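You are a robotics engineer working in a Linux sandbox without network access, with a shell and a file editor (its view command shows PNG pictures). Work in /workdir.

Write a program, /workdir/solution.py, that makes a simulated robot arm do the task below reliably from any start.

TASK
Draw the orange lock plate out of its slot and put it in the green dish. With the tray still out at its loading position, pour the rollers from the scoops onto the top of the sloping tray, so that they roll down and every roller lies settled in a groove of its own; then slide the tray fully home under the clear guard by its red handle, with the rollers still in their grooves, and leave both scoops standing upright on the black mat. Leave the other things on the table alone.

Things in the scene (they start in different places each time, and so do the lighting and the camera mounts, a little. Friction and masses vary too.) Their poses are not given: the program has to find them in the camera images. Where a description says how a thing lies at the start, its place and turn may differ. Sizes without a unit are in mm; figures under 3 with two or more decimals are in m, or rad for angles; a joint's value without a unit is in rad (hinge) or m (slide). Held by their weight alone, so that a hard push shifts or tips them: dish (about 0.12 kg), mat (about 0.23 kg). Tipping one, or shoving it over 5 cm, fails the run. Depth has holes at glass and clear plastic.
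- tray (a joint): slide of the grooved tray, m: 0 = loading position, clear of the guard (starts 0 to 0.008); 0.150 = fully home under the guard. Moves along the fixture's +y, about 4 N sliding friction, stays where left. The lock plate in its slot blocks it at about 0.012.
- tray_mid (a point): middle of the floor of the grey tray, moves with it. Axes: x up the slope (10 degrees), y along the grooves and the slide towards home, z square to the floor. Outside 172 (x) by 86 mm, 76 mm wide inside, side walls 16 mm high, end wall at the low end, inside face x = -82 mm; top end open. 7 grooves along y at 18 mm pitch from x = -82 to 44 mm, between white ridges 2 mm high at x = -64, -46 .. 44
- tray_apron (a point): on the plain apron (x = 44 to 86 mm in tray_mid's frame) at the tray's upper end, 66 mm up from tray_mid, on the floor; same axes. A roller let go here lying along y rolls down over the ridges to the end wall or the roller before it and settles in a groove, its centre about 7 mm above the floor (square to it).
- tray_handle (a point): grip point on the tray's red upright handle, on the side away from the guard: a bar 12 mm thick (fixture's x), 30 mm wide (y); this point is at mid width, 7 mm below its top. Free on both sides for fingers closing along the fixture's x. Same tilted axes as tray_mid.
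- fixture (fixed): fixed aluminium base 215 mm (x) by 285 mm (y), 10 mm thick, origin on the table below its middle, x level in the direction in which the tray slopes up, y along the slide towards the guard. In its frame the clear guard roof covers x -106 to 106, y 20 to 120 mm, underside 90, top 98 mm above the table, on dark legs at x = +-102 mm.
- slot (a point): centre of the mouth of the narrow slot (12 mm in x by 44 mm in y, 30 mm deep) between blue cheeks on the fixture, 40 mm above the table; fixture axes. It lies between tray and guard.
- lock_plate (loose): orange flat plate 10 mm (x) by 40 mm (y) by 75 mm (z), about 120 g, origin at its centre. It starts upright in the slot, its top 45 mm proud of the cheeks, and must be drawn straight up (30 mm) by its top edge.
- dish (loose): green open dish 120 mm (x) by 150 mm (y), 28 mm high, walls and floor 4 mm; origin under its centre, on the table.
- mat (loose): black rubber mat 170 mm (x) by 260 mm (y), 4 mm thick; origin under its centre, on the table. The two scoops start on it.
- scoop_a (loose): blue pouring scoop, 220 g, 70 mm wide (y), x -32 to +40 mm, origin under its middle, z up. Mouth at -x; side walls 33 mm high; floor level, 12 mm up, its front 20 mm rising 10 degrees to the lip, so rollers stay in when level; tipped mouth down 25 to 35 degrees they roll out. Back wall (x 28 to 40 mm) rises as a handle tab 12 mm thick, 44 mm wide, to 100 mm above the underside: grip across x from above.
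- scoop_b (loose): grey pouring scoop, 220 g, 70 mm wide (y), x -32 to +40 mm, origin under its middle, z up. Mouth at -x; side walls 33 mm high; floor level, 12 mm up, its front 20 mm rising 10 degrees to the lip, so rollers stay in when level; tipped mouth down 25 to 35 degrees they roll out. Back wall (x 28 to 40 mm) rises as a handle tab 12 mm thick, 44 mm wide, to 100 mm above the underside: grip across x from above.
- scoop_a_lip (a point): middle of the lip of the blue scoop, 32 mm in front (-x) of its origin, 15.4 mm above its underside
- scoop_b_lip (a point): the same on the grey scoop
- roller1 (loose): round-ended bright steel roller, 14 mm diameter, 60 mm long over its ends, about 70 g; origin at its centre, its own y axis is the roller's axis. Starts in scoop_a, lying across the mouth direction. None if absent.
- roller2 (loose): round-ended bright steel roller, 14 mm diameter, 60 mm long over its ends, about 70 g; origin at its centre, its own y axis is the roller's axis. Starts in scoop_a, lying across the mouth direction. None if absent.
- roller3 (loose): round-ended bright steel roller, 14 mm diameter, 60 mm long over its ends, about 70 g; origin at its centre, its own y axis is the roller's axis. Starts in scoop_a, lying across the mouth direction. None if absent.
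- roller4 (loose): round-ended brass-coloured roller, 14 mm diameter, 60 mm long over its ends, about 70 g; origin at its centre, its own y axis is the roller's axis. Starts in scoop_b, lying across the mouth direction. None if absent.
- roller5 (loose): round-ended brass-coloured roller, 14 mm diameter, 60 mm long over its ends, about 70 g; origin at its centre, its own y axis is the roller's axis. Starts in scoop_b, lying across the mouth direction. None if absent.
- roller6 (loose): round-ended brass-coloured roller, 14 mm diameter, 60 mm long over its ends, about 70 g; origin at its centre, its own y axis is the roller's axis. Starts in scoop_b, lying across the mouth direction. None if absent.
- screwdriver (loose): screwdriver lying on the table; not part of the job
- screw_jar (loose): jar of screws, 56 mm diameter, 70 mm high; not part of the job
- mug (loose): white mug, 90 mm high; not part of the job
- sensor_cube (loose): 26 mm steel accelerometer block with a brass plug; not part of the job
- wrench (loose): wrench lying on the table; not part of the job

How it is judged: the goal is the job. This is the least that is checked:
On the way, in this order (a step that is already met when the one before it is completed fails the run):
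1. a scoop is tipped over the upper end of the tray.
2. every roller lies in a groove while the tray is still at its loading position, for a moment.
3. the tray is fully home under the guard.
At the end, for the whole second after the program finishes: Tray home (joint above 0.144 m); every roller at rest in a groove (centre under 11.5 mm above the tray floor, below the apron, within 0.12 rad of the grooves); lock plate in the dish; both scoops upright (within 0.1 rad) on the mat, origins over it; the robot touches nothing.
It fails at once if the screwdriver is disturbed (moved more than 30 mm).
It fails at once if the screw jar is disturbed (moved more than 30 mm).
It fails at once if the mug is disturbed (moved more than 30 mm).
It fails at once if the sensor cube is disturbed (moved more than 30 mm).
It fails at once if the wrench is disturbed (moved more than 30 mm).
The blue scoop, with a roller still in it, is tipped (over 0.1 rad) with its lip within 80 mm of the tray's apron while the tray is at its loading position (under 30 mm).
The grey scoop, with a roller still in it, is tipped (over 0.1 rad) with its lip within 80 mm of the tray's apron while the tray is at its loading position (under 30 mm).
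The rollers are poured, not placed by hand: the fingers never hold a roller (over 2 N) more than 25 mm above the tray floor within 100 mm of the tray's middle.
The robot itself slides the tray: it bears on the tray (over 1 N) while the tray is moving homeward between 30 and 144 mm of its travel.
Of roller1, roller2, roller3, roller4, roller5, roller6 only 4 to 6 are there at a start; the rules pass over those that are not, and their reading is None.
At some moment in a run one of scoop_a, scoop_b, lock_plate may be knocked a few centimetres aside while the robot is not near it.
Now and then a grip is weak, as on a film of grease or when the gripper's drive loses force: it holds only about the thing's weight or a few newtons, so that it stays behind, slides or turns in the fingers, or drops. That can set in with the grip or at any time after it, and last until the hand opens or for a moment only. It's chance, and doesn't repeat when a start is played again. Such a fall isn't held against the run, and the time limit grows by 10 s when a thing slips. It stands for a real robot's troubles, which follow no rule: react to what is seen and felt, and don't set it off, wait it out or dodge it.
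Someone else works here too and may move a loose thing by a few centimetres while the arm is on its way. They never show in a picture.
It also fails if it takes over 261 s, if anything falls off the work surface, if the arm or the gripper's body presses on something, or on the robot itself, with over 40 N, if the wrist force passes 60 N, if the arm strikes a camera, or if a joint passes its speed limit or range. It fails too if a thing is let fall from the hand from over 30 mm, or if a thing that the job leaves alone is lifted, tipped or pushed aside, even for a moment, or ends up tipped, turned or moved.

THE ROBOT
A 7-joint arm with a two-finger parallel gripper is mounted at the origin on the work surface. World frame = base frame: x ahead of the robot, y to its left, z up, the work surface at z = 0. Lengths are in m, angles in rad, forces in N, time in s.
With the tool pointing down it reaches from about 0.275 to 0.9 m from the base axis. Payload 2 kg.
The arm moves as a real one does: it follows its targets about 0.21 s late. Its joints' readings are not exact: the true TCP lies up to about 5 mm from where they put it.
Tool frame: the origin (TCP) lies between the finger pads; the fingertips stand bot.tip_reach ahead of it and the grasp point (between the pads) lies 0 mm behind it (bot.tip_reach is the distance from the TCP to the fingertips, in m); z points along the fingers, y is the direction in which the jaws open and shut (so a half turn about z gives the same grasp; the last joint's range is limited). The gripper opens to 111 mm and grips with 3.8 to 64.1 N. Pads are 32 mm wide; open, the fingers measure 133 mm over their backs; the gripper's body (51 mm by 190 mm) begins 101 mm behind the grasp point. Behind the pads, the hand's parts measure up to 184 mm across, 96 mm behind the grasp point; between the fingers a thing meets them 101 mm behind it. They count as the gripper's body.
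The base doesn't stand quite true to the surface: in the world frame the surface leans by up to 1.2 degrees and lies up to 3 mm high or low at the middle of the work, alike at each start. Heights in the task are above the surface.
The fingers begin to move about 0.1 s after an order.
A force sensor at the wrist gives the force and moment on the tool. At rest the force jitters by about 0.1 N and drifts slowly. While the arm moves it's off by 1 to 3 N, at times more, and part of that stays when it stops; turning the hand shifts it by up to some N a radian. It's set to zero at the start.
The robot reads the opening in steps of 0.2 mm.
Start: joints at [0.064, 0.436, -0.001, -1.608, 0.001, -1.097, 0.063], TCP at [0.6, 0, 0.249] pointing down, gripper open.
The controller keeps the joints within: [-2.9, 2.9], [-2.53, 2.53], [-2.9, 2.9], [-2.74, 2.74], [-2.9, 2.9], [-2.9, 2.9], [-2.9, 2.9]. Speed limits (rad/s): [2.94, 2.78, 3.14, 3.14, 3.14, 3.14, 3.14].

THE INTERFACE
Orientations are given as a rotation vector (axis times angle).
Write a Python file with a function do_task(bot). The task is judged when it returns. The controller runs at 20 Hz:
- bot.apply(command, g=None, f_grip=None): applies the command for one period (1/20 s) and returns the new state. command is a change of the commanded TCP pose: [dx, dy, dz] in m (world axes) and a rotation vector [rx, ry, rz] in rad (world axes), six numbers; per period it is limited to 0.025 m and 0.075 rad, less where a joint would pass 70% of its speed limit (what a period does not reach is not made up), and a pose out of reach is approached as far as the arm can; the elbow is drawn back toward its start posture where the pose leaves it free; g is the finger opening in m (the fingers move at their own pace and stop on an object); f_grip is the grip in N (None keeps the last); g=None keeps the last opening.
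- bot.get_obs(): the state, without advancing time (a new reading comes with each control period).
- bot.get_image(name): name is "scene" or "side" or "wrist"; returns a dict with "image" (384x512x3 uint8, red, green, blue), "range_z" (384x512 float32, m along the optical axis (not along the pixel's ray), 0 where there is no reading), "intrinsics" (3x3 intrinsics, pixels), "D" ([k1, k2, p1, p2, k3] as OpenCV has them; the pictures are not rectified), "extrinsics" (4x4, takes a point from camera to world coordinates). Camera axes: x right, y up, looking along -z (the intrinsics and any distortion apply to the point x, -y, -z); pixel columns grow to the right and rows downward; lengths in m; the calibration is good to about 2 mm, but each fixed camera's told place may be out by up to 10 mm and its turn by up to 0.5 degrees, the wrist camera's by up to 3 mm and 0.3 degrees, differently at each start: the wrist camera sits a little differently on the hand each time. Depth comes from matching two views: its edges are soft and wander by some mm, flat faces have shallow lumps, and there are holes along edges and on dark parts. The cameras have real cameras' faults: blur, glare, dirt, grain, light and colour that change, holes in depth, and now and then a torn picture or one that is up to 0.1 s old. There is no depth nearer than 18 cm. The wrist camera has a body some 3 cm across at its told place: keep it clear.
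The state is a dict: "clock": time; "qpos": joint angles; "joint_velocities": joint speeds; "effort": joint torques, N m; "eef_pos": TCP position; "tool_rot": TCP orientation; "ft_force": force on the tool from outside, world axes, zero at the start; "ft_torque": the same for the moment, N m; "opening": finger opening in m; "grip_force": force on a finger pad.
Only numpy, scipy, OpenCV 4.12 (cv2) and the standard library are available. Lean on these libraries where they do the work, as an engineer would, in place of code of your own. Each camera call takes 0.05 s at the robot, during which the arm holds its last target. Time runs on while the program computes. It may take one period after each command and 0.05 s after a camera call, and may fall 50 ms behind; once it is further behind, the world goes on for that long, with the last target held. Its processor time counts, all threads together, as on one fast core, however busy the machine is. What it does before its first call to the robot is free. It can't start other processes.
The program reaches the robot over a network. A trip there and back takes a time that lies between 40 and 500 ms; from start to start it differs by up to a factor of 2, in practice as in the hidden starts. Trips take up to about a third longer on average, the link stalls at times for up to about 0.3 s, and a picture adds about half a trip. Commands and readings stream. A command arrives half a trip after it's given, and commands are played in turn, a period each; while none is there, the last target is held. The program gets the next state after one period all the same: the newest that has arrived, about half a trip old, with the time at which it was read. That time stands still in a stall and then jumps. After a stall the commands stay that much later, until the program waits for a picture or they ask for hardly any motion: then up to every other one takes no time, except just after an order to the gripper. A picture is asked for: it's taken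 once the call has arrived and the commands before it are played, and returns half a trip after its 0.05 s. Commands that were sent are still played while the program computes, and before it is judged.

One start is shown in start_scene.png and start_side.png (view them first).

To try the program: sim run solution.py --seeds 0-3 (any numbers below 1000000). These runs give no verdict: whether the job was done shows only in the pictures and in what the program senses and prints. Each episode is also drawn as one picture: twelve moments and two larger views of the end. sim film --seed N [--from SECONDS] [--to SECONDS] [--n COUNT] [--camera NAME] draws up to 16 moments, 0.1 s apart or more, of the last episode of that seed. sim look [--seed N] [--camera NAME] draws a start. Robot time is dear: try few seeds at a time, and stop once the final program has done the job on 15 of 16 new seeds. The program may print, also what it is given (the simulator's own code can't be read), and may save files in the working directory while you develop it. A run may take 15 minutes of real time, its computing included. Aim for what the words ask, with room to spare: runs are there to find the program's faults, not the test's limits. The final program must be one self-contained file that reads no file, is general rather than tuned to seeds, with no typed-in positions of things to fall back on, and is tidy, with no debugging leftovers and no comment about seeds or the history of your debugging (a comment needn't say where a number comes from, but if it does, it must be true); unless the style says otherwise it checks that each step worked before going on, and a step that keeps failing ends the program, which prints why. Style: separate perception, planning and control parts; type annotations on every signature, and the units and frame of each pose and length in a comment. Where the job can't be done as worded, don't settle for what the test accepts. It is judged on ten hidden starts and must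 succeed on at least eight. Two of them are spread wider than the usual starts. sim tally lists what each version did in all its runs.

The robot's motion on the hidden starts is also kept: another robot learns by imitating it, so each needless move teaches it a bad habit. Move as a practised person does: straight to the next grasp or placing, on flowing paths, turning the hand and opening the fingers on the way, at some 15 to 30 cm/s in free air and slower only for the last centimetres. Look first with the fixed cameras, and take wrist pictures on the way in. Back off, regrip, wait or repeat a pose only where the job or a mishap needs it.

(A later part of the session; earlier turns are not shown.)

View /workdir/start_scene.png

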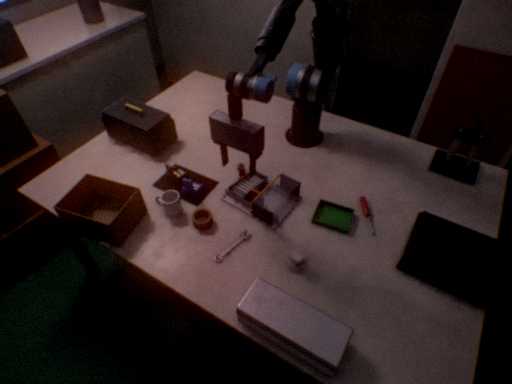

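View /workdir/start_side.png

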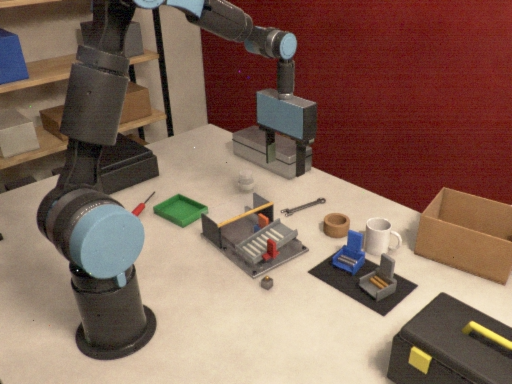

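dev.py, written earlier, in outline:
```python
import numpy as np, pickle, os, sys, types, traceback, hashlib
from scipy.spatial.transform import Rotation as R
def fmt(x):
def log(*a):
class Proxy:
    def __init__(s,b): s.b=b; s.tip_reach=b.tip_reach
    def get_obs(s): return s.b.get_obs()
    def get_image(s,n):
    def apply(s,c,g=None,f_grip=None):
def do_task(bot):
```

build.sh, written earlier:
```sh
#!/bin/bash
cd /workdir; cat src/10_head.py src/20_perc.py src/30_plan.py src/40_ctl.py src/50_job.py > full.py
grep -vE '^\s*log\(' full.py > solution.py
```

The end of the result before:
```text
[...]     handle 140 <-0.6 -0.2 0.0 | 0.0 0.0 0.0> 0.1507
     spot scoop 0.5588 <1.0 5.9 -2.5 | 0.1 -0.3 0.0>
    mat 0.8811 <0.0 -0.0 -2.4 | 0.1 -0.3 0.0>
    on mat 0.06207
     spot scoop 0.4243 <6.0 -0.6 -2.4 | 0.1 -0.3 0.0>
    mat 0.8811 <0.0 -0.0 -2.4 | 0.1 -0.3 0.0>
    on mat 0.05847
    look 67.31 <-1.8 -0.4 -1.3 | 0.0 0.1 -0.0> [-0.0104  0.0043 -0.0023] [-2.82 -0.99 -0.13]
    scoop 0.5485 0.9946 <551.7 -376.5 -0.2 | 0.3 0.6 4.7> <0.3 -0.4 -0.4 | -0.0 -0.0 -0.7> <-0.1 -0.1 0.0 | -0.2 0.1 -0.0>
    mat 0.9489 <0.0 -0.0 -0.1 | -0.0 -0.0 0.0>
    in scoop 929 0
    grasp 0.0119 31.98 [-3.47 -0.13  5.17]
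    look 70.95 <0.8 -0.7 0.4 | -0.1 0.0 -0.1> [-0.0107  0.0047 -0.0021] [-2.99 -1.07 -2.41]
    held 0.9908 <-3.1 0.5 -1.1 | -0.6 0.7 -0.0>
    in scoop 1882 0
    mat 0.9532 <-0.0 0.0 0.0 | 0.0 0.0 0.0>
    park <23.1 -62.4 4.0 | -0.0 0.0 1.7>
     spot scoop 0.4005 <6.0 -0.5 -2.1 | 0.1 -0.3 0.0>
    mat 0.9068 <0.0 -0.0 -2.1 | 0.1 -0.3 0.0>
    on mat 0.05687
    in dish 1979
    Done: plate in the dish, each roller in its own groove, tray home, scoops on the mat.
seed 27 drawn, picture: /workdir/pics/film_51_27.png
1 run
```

```bash
cd /workdir && ./build.sh && md5sum solution.py && sim run solution.py --seeds 100-103 2>&1 | tee -a final.txt
```

```text
e15a9b3dcca522cb1e3a8bcbbcdd45f7  solution.py
seed 100: ran (57.78 s, 1.62 s of it while the program computed)
  peaks (forces smoothed over 0.04 s; joint_speed as a share of its limit): {'wrist_N': 15.1, 'joint_speed': 0.46}; upsets: ['lock_plate knocked at 13.4 s']
  printed:
    Done: plate in the dish, each roller in its own groove, tray home, scoops on the mat.
seed 101: ran (58.42 s, 1.72 s of it while the program computed)
  peaks (forces smoothed over 0.04 s; joint_speed as a share of its limit): {'wrist_N': 16.93, 'joint_speed': 0.47}; upsets: ['scoop_a knocked at 25.4 s']
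  printed:
    Done: plate in the dish, each roller in its own groove, tray home, scoops on the mat.
seed 102: ran (57.48 s, 2.25 s of it while the program computed)
  peaks (forces smoothed over 0.04 s; joint_speed as a share of its limit): {'wrist_N': 13.28, 'joint_speed': 0.48}; upsets: ['dish was moved 26 mm at 7.9 s', 'scoop_b knocked at 9.0 s']
  printed:
    survey the table: the two scoops are not seen on the mat
    Done: plate in the dish, each roller in its own groove, tray home, scoops on the mat.
seed 103: ran (59.96 s, 1.74 s of it while the program computed)
  peaks (forces smoothed over 0.04 s; joint_speed as a share of its limit): {'wrist_N': 19.71, 'joint_speed': 0.59}; upsets: ['dish was moved 18 mm at 6.8 s', 'scoop_b knocked at 19.5 s']
  printed:
    Done: plate in the dish, each roller in its own groove, tray home, scoops on the mat.
seed 100 drawn, picture: /workdir/pics/film_55_100.png
seed 101 drawn, picture: /workdir/pics/film_55_101.png
seed 102 drawn, picture: /workdir/pics/film_55_102.png
seed 103 drawn, picture: /workdir/pics/film_55_103.png
4 run
```

View /workdir/pics/film_55_102.png

View /workdir/pics/film_55_100.png

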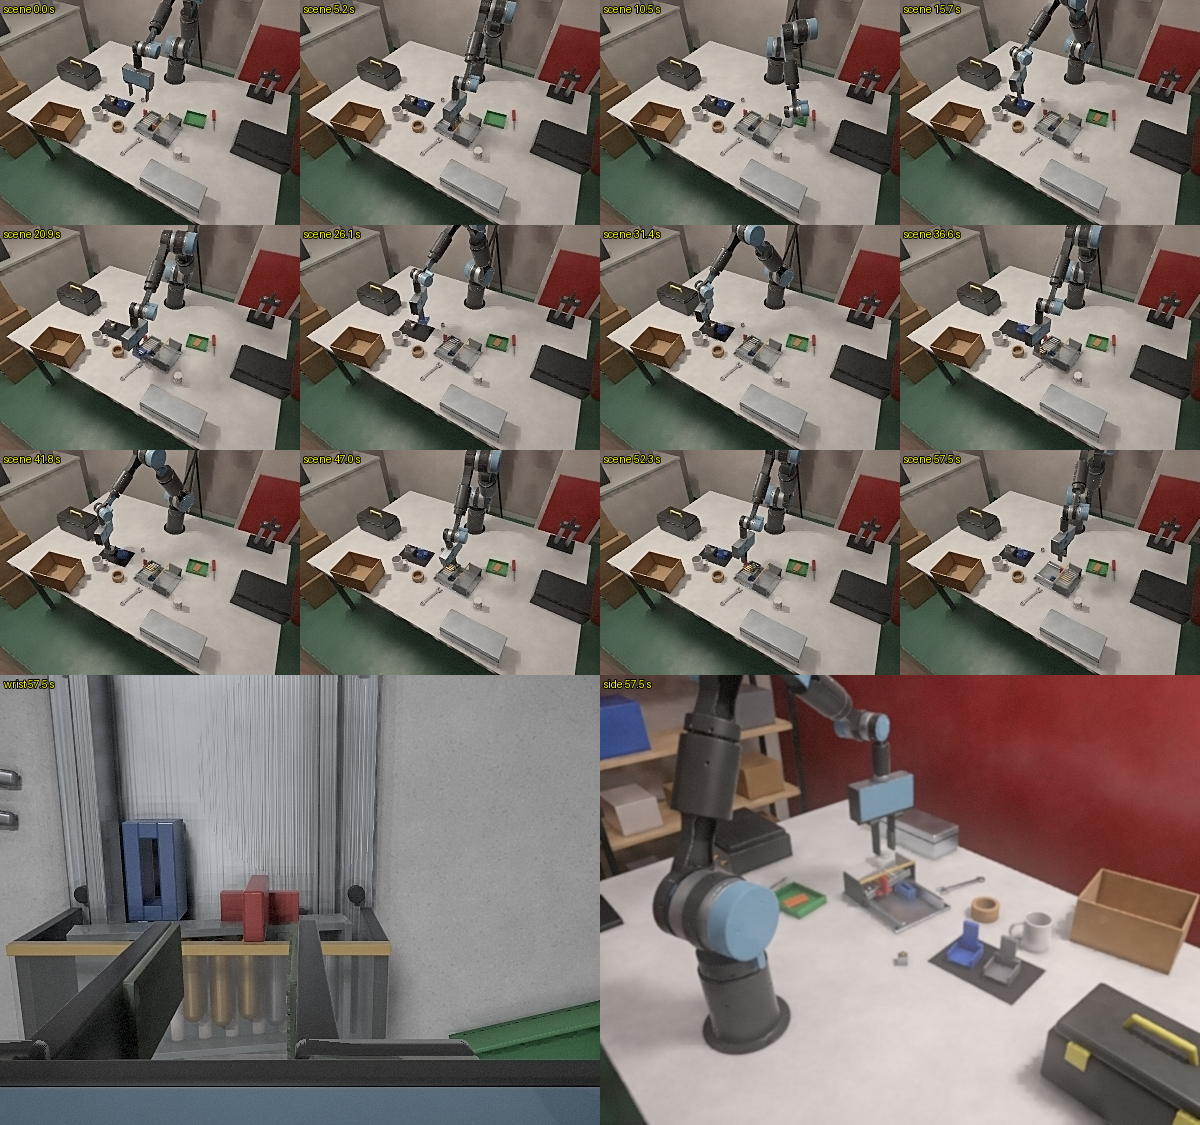

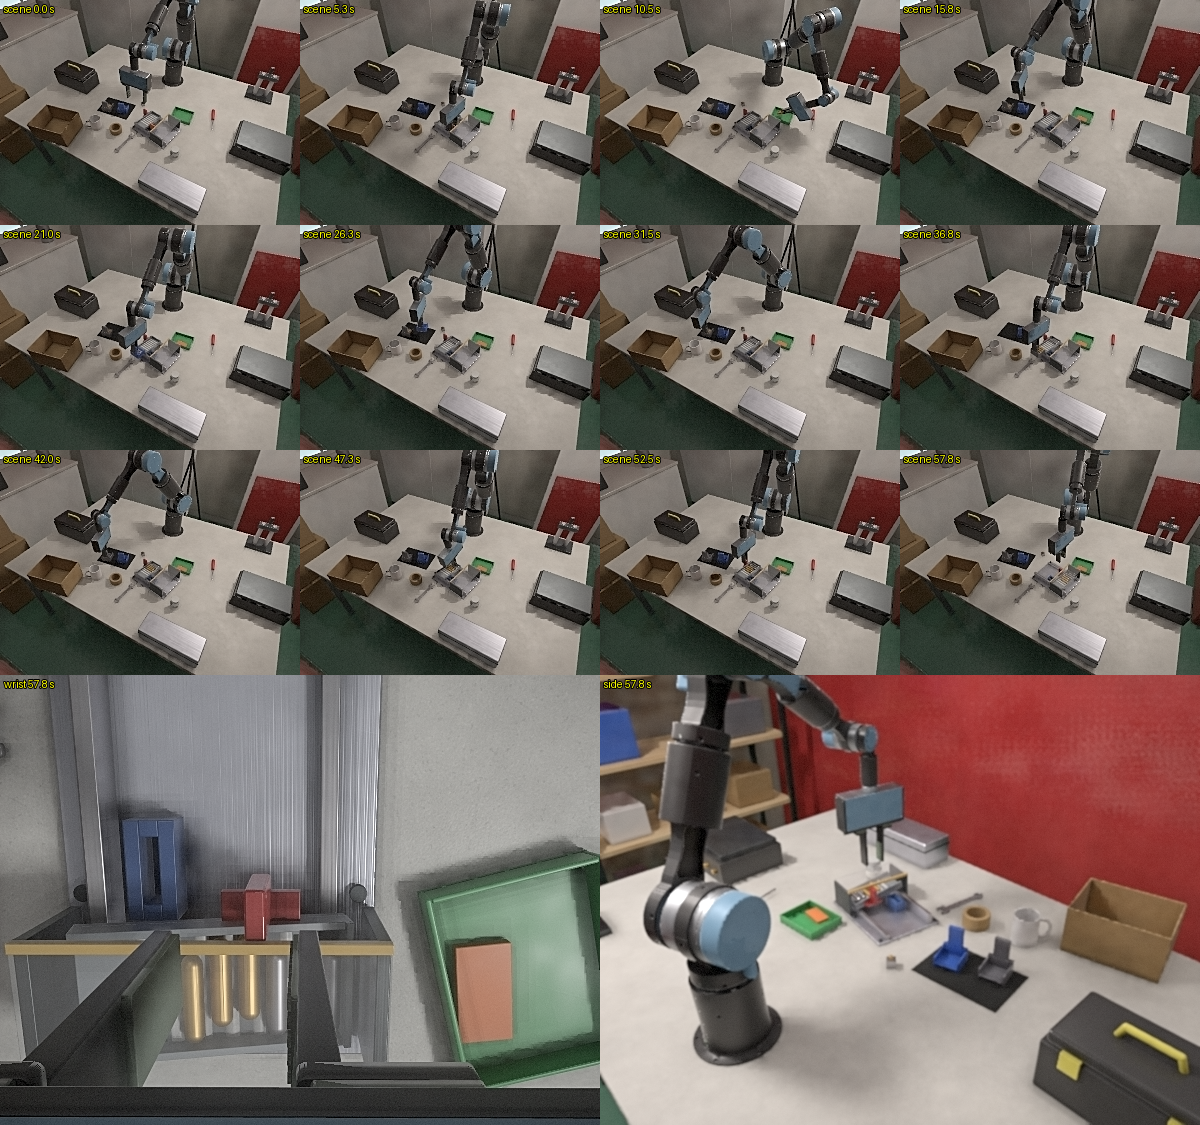

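```bash
cd /workdir && mkdir -p sv && cat > probe2.py <<'P'
import pickle,os
def do_task(bot):
    tag=os.urandom(3).hex(); print('REC',tag)
    pickle.dump([(n,bot.get_image(n)) for n in ('side','scene','side')],open(f'/workdir/sv/{tag}.pkl','wb'))
P
sim run probe2.py --seeds 100-103 > p.txt 2>&1;  sim run probe2.py --seeds 200-211 >> p.txt 2>&1; python3 - <<'P'
import re,os
t=open('p.txt').read()
for m in re.finditer(r'seed (\d+): (?:(?!\nseed ).)*?REC (\w+)',t,re.S): os.rename(f'sv/{m[2]}.pkl',f'sv/s{m[1]}.pkl')
P
cat > t14.py <<'P'
import pickle,glob,numpy as np,dev
from dev import S,fmt
for f in sorted(glob.glob('sv/s*.pkl')):
    for n,im in pickle.load(open(f,'rb')):
        L=[]; S.log=lambda *a:L.append(a)
        try:
            sc=S.survey(S.View(im,1,.004)); r=' '.join('%s(%4.0f %4.0f %3.0f)'%(k,*p[:2,3]*1000,np.degrees(S.yaw_of(p))) for k,p in [('F',sc.fixture),('D',sc.dish),('M',sc.mat)]+[('S',x) for x in sorted(sc.scoops,key=lambda p:p[1,3])])
        except S.Setback as e: r=str(e)
        print(f[3:7],'%-5s'%n,' '.join('%.2f'%x for a in L for x in a[1:] if isinstance(x,float)),r)
P
python3 t14.py
```

```text
s100 side  0.32 0.57 0.69 0.95 0.60 0.53 F( 578  155 -10) D( 382  240  30) M( 535 -235   6) S( 577 -287  10) S( 530 -170  17)
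s100 scene 0.38 0.63 0.57 0.70 0.11 the two scoops are not seen on the mat
s100 side  0.38 0.58 0.67 0.96 0.56 0.55 F( 578  156  -9) D( 370  276  30) M( 535 -235   6) S( 575 -287  12) S( 529 -173  18)
s101 side  0.35 0.59 0.67 0.94 0.59 0.53 F( 460  161   3) D( 394  444 -30) M( 480 -290  -0) S( 478 -355   1) S( 479 -230  10)
s101 scene 0.43 0.69 0.74 0.90 0.20 the two scoops are not seen on the mat
s101 side  0.39 0.59 0.71 0.93 0.62 0.51 F( 461  162   2) D( 418  456  30) M( 480 -290   0) S( 477 -354   1) S( 477 -230  12)
s102 side  0.38 0.57 0.64 0.92 0.55 0.53 F( 598  148  -4) D( 406  300 -15) M( 555 -265   6) S( 542 -320   7) S( 527 -205  15)
s102 scene 0.40 0.50 0.69 0.90 0.21 the two scoops are not seen on the mat
s102 side  0.33 0.57 0.66 0.93 0.57 0.53 F( 598  147  -4) D( 406  300 -15) M( 555 -265   6) S( 541 -319   5) S( 528 -205  16)
s103 side  0.36 0.63 0.67 0.95 0.59 0.55 F( 578  194   8) D( 502  456   0) M( 450 -290  -3) S( 421 -338  -9) S( 428 -223  -6)
s103 scene 0.42 0.67 0.70 0.93 0.22 the two scoops are not seen on the mat
s103 side  0.38 0.64 0.65 0.93 0.60 0.59 F( 578  194   8) D( 514  456  15) M( 450 -290  -3) S( 421 -338  -8) S( 431 -222  -6)
s200 side  0.39 0.67 0.69 0.94 0.59 0.51 F( 567   42  -8) D( 622  324 -30) M( 525 -305  -6) S( 508 -352  -3) S( 528 -244 -14)
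s200 scene 0.40 0.69 0.69 0.91 0.35 0.20 the two scoops are not seen on the mat
s200 side  0.41 0.68 0.69 0.93 0.60 0.53 F( 568   42  -7) D( 622  324 -30) M( 525 -300  -6) S( 508 -353   4) S( 527 -241 -17)
s201 side  0.36 0.58 0.67 0.92 0.71 0.48 F( 631  162   2) D( 562  480 -15) M( 445 -305  -6) S( 414 -364  -7) S( 436 -249   2)
s201 scene 0.39 0.58 0.66 0.91 0.18 the two scoops are not seen on the mat
s201 side  0.34 0.57 0.66 0.92 0.65 0.54 F( 632  162   2) D( 550  480 -15) M( 445 -305  -6) S( 415 -365  -7) S( 436 -246   4)
s202 side  0.41 0.72 0.67 0.93 0.61 0.51 F( 459   15   4) D( 598  312   0) M( 555 -305  -3) S( 564 -357 -12) S( 561 -234 -17)
s202 scene 0.33 0.70 0.66 0.65 0.13 the two scoops are not seen on the mat
s202 side  0.40 0.72 0.67 0.94 0.62 0.58 F( 459   14   4) D( 598  312   0) M( 555 -305  -3) S( 564 -357 -11) S( 562 -238 -10)
s203 side  0.44 0.74 0.71 0.96 0.59 0.54 F( 517  100  -7) D( 574  396  15) M( 525 -340  -0) S( 510 -394   2) S( 501 -276  -6)
s203 scene 0.39 0.74 0.75 0.88 0.27 0.15 the two scoops are not seen on the mat
s203 side  0.43 0.68 0.71 0.96 0.56 0.53 F( 516  101  -7) D( 550  384  30) M( 530 -340  -0) S( 510 -395   0) S( 500 -277  -6)
s204 side  0.40 0.67 0.70 0.96 0.57 0.56 F( 553  117  -6) D( 526  420 -15) M( 460 -330   0) S( 468 -389   2) S( 444 -273  -0)
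s204 scene 0.40 0.65 0.62 0.61 0.04 the two scoops are not seen on the mat
s204 side  0.35 0.66 0.68 0.95 0.56 0.51 F( 553  116  -6) D( 538  456 -15) M( 460 -335   0) S( 469 -390   3) S( 444 -273  -3)
s205 side  0.39 0.58 0.69 0.96 0.53 0.46 F( 508   98  -8) D( 454  468 -15) M( 620 -295  -0) S( 617 -349   4) S( 610 -234  -1)
s205 scene 0.37 0.67 0.72 0.90 0.23 the two scoops are not seen on the mat
s205 side  0.39 0.58 0.69 0.96 0.56 0.51 F( 507   98  -7) D( 454  468 -15) M( 620 -295  -0) S( 616 -351   4) S( 611 -232  -3)
s206 side  0.44 0.60 0.72 0.90 0.60 0.45 F( 568  -10  -5) D( 502  336  15) M( 380 -325   3) S( 394 -386   5) S( 381 -268  10)
s206 scene 0.44 0.67 0.61 0.81 -0.00 the two scoops are not seen on the mat
s206 side  0.45 0.60 0.74 0.91 0.59 0.47 F( 568   -9  -5) D( 502  336  15) M( 380 -325   3) S( 395 -388   6) S( 381 -268   7)
s207 side  0.43 0.60 0.65 0.77 0.61 0.54 F( 446   81   2) D( 622  360  30) M( 475 -285  -6) S( 429 -337  -4) S( 479 -232  -5)
s207 scene 0.37 0.62 0.71 0.91 0.23 the two scoops are not seen on the mat
s207 side  0.38 0.63 0.63 0.79 0.66 0.50 F( 447   81   3) D( 622  360  30) M( 470 -285  -6) S( 428 -339  -1) S( 479 -232  -4)
s208 side  0.39 0.63 0.70 0.96 0.53 0.47 F( 589  178   2) D( 478  492 -15) M( 480 -170   3) S( 514 -223  12) S( 461 -119  -6)
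s208 scene 0.44 0.47 0.71 0.88 0.22 the two scoops are not seen on the mat
s208 side  0.38 0.62 0.73 0.97 0.53 0.50 F( 592  179   1) D( 454  444 -15) M( 480 -170   3) S( 514 -224  12) S( 463 -119  -4)
s209 side  0.30 0.65 0.70 0.95 0.56 0.55 F( 602  148 -12) D( 442  348 -15) M( 475 -190   3) S( 482 -250  12) S( 449 -140  -2)
s209 scene 0.40 0.42 0.53 0.79 0.15 the two scoops are not seen on the mat
s209 side  0.31 0.66 0.69 0.93 0.60 0.49 F( 601  147 -11) D( 454  384 -15) M( 475 -190   3) S( 481 -251  12) S( 449 -140  -4)
s210 side  0.42 0.58 0.69 0.95 0.54 0.44 F( 565  145   2) D( 478  420  15) M( 490 -185   3) S( 494 -245  16) S( 480 -115  -6)
s210 scene 0.46 0.72 0.73 0.92 0.26 0.10 the two scoops are not seen on the mat
s210 side  0.44 0.57 0.66 0.75 0.17 the two scoops are not seen on the mat
s211 side  0.45 0.64 0.69 0.91 0.59 0.53 F( 540   55   3) D( 454  492   0) M( 430 -285   3) S( 422 -340   4) S( 456 -213  -6)
s211 scene 0.40 0.73 0.65 0.89 0.23 the two scoops are not seen on the mat
s211 side  0.38 0.64 0.68 0.93 0.57 0.57 F( 541   55   3) D( 502  504   0) M( 430 -285   3) S( 421 -340   4) S( 455 -214  -6)
```

```bash
cd /workdir && cat > t15.py <<'P'
import pickle,glob,numpy as np,dev,cv2,time
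from dev import S,fmt
S.log=lambda *a:None
def cen(view):
    dish,score=S.match_patch(view,S.DISH_PATCH,S.is_green(view),0.028,0.012,S.WORK_CENTRE,S.WORK_HALF,S.fan(0.,30,15))
    points = S.carry(view.camera, view.rays * view.level_depth(0.014)[..., None])
    green = S.is_green(view) & (np.linalg.norm(points[..., :2] - dish[:2, 3], axis=-1) < 0.15)
    g=cv2.morphologyEx(green.astype(np.uint8), cv2.MORPH_OPEN, np.ones((3, 3), np.uint8))>0
    return dish,score,points[g][:,:2].mean(0),g.sum()
for f in sorted(glob.glob('sv/s*.pkl')):
    out=[]
    for n,im in pickle.load(open(f,'rb')):
        v=S.View(im,1,.004); d,s,c,k=cen(v); out.append('%s (%3.0f %3.0f) c(%3.0f %3.0f) %4d %.2f'%(n,*d[:2,3]*1000,*c*1000,k,S.plate_share_in_dish(v,d)))
    print(f[3:7],' | '.join(out))
for s in list(range(2,16))+[18,19,21,22,24,25]:
    d=pickle.load(open(f'rec/s{s}.pkl','rb'))
    v=S.View([x for x in d['shots'] if x[0]=='side'][0][1],1,.004); dd,sc,c,k=cen(v)
    tr=[a[3] for k,_,a in d['log'] if a[0]=='dish'][0]
    print(s,np.round((dd-tr)[:2,3]*1000),np.round((c-tr[:2,3])*1000))
P
python3 t15.py; grep -E "^seed [0-9]+:|dish was" all.txt | grep -B1 "dish was" | grep -oE "^seed [0-9]+|dish was moved [0-9]+" | paste - - | sort -u | tr '\n' ';'
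```

```text
s100 side (382 240) c(375 253) 1289 0.00 | scene (394 288) c(387 276)  138 0.00 | side (370 276) c(375 253) 1301 0.00
s101 side (394 444) c(389 424)  966 0.00 | scene (394 420) c(420 428)  807 0.00 | side (418 456) c(390 425)  952 0.00
s102 side (406 300) c(391 335) 1158 0.00 | scene (358 336) c(nan nan)    0 0.00 | side (406 300) c(391 335) 1155 0.00
s103 side (502 456) c(532 457)  584 0.01 | scene (562 444) c(561 441) 1047 0.00 | side (514 456) c(531 455)  585 0.02
s200 side (622 324) c(622 328)  583 0.00 | scene (622 336) c(619 340)   96 0.00 | side (622 324) c(622 328)  572 0.00
s201 side (562 480) c(548 448)  915 0.00 | scene (550 432) c(533 423)   18 0.00 | side (550 480) c(547 447)  920 0.00
s202 side (598 312) c(561 303)  822 0.00 | scene (574 288) c(567 276)  708 0.00 | side (598 312) c(561 302)  831 0.00
s203 side (574 396) c(553 397)  684 0.00 | scene (562 372) c(567 378)  768 0.00 | side (550 384) c(553 396)  694 0.00
s204 side (526 420) c(529 433)  769 0.00 | scene (550 432) c(535 439)  544 0.00 | side (538 456) c(529 433)  782 0.00
s205 side (454 468) c(456 438)  947 0.00 | scene (418 444) c(464 448) 1022 0.00 | side (454 468) c(456 438)  949 0.00
s206 side (502 336) c(485 312) 1111 0.00 | scene (490 348) c(475 358)  205 0.00 | side (502 336) c(485 312) 1097 0.00
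s207 side (622 360) c(626 343)  834 0.00 | scene (610 324) c(631 336) 1336 0.00 | side (622 360) c(627 343)  817 0.00
s208 side (478 492) c(469 462)  913 0.00 | scene (286  48) c(nan nan)    0 0.00 | side (454 444) c(469 462)  916 0.00
s209 side (442 348) c(449 368)  931 0.00 | scene (742 -72) c(nan nan)    0 0.00 | side (454 384) c(450 368)  940 0.00
s210 side (478 420) c(489 440)  927 0.00 | scene (502 456) c(509 448)  487 0.00 | side (502 468) c(489 440)  929 0.00
s211 side (454 492) c(465 495)  784 0.00 | scene (478 480) c(462 475)  718 0.00 | side (502 504) c(464 493)  791 0.00
2 [ 2. 24.] [-1.  9.]
3 [21. -3.] [16. -7.]
4 [2. 9.] [-10.  -1.]
5 [ 5. 13.] [-6. 13.]
6 [18. 32.] [6. 4.]
7 [-3. 20.] [-17.   9.]
8 [-2. -2.] [ -8. -23.]
9 [22. 47.] [10. 35.]
10 [13. 37.] [-7. 28.]
11 [ 5. 18.] [-2.  1.]
12 [-2. 48.] [-14.  14.]
13 [19. 22.] [19. 29.]
14 [  9. -22.] [-2.  8.]
15 [ 10. -17.] [-0.  9.]
18 [-8. 26.] [-25.  -3.]
19 [ 3. 42.] [ 3. 11.]
21 [ 5. 12.] [-6.  5.]
22 [21. 24.] [-9. 18.]
24 [-0. 15.] [ 6. 30.]
25 [  7. -21.] [2. 0.]
seed 13	dish was moved 32;seed 16	dish was moved 20;seed 18	dish was moved 35;seed 2	dish was moved 19;seed 20	dish was moved 26;seed 23	dish was moved 27;seed 24	dish was moved 35;seed 27	dish was moved 32;seed 3	dish was moved 25;seed 8	dish was moved 16;seed 9	dish was moved 22;
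/workdir/t15.py:9: RuntimeWarning: Mean of empty slice.
  return dish,score,points[g][:,:2].mean(0),g.sum()
numpy/_core/_methods.py:136: RuntimeWarning: invalid value encountered in divide
  ret = um.true_divide(
```

```bash
cd /workdir && python3 - <<'P'
import pickle,cv2,numpy as np
d=pickle.load(open('sv/s210.pkl','rb')); e=pickle.load(open('sv/s208.pkl','rb'))
def dep(im): return cv2.applyColorMap(np.clip((im['range_z']-.5)*200,0,255).astype(np.uint8),cv2.COLORMAP_TURBO)
ims=[d[0][1],d[2][1],e[1][1]]
cv2.imwrite('pics/a.png',np.vstack([np.hstack([i['image'][...,::-1] for i in ims]),np.hstack([dep(i) for i in ims])]))
P
```

View /workdir/pics/a.png

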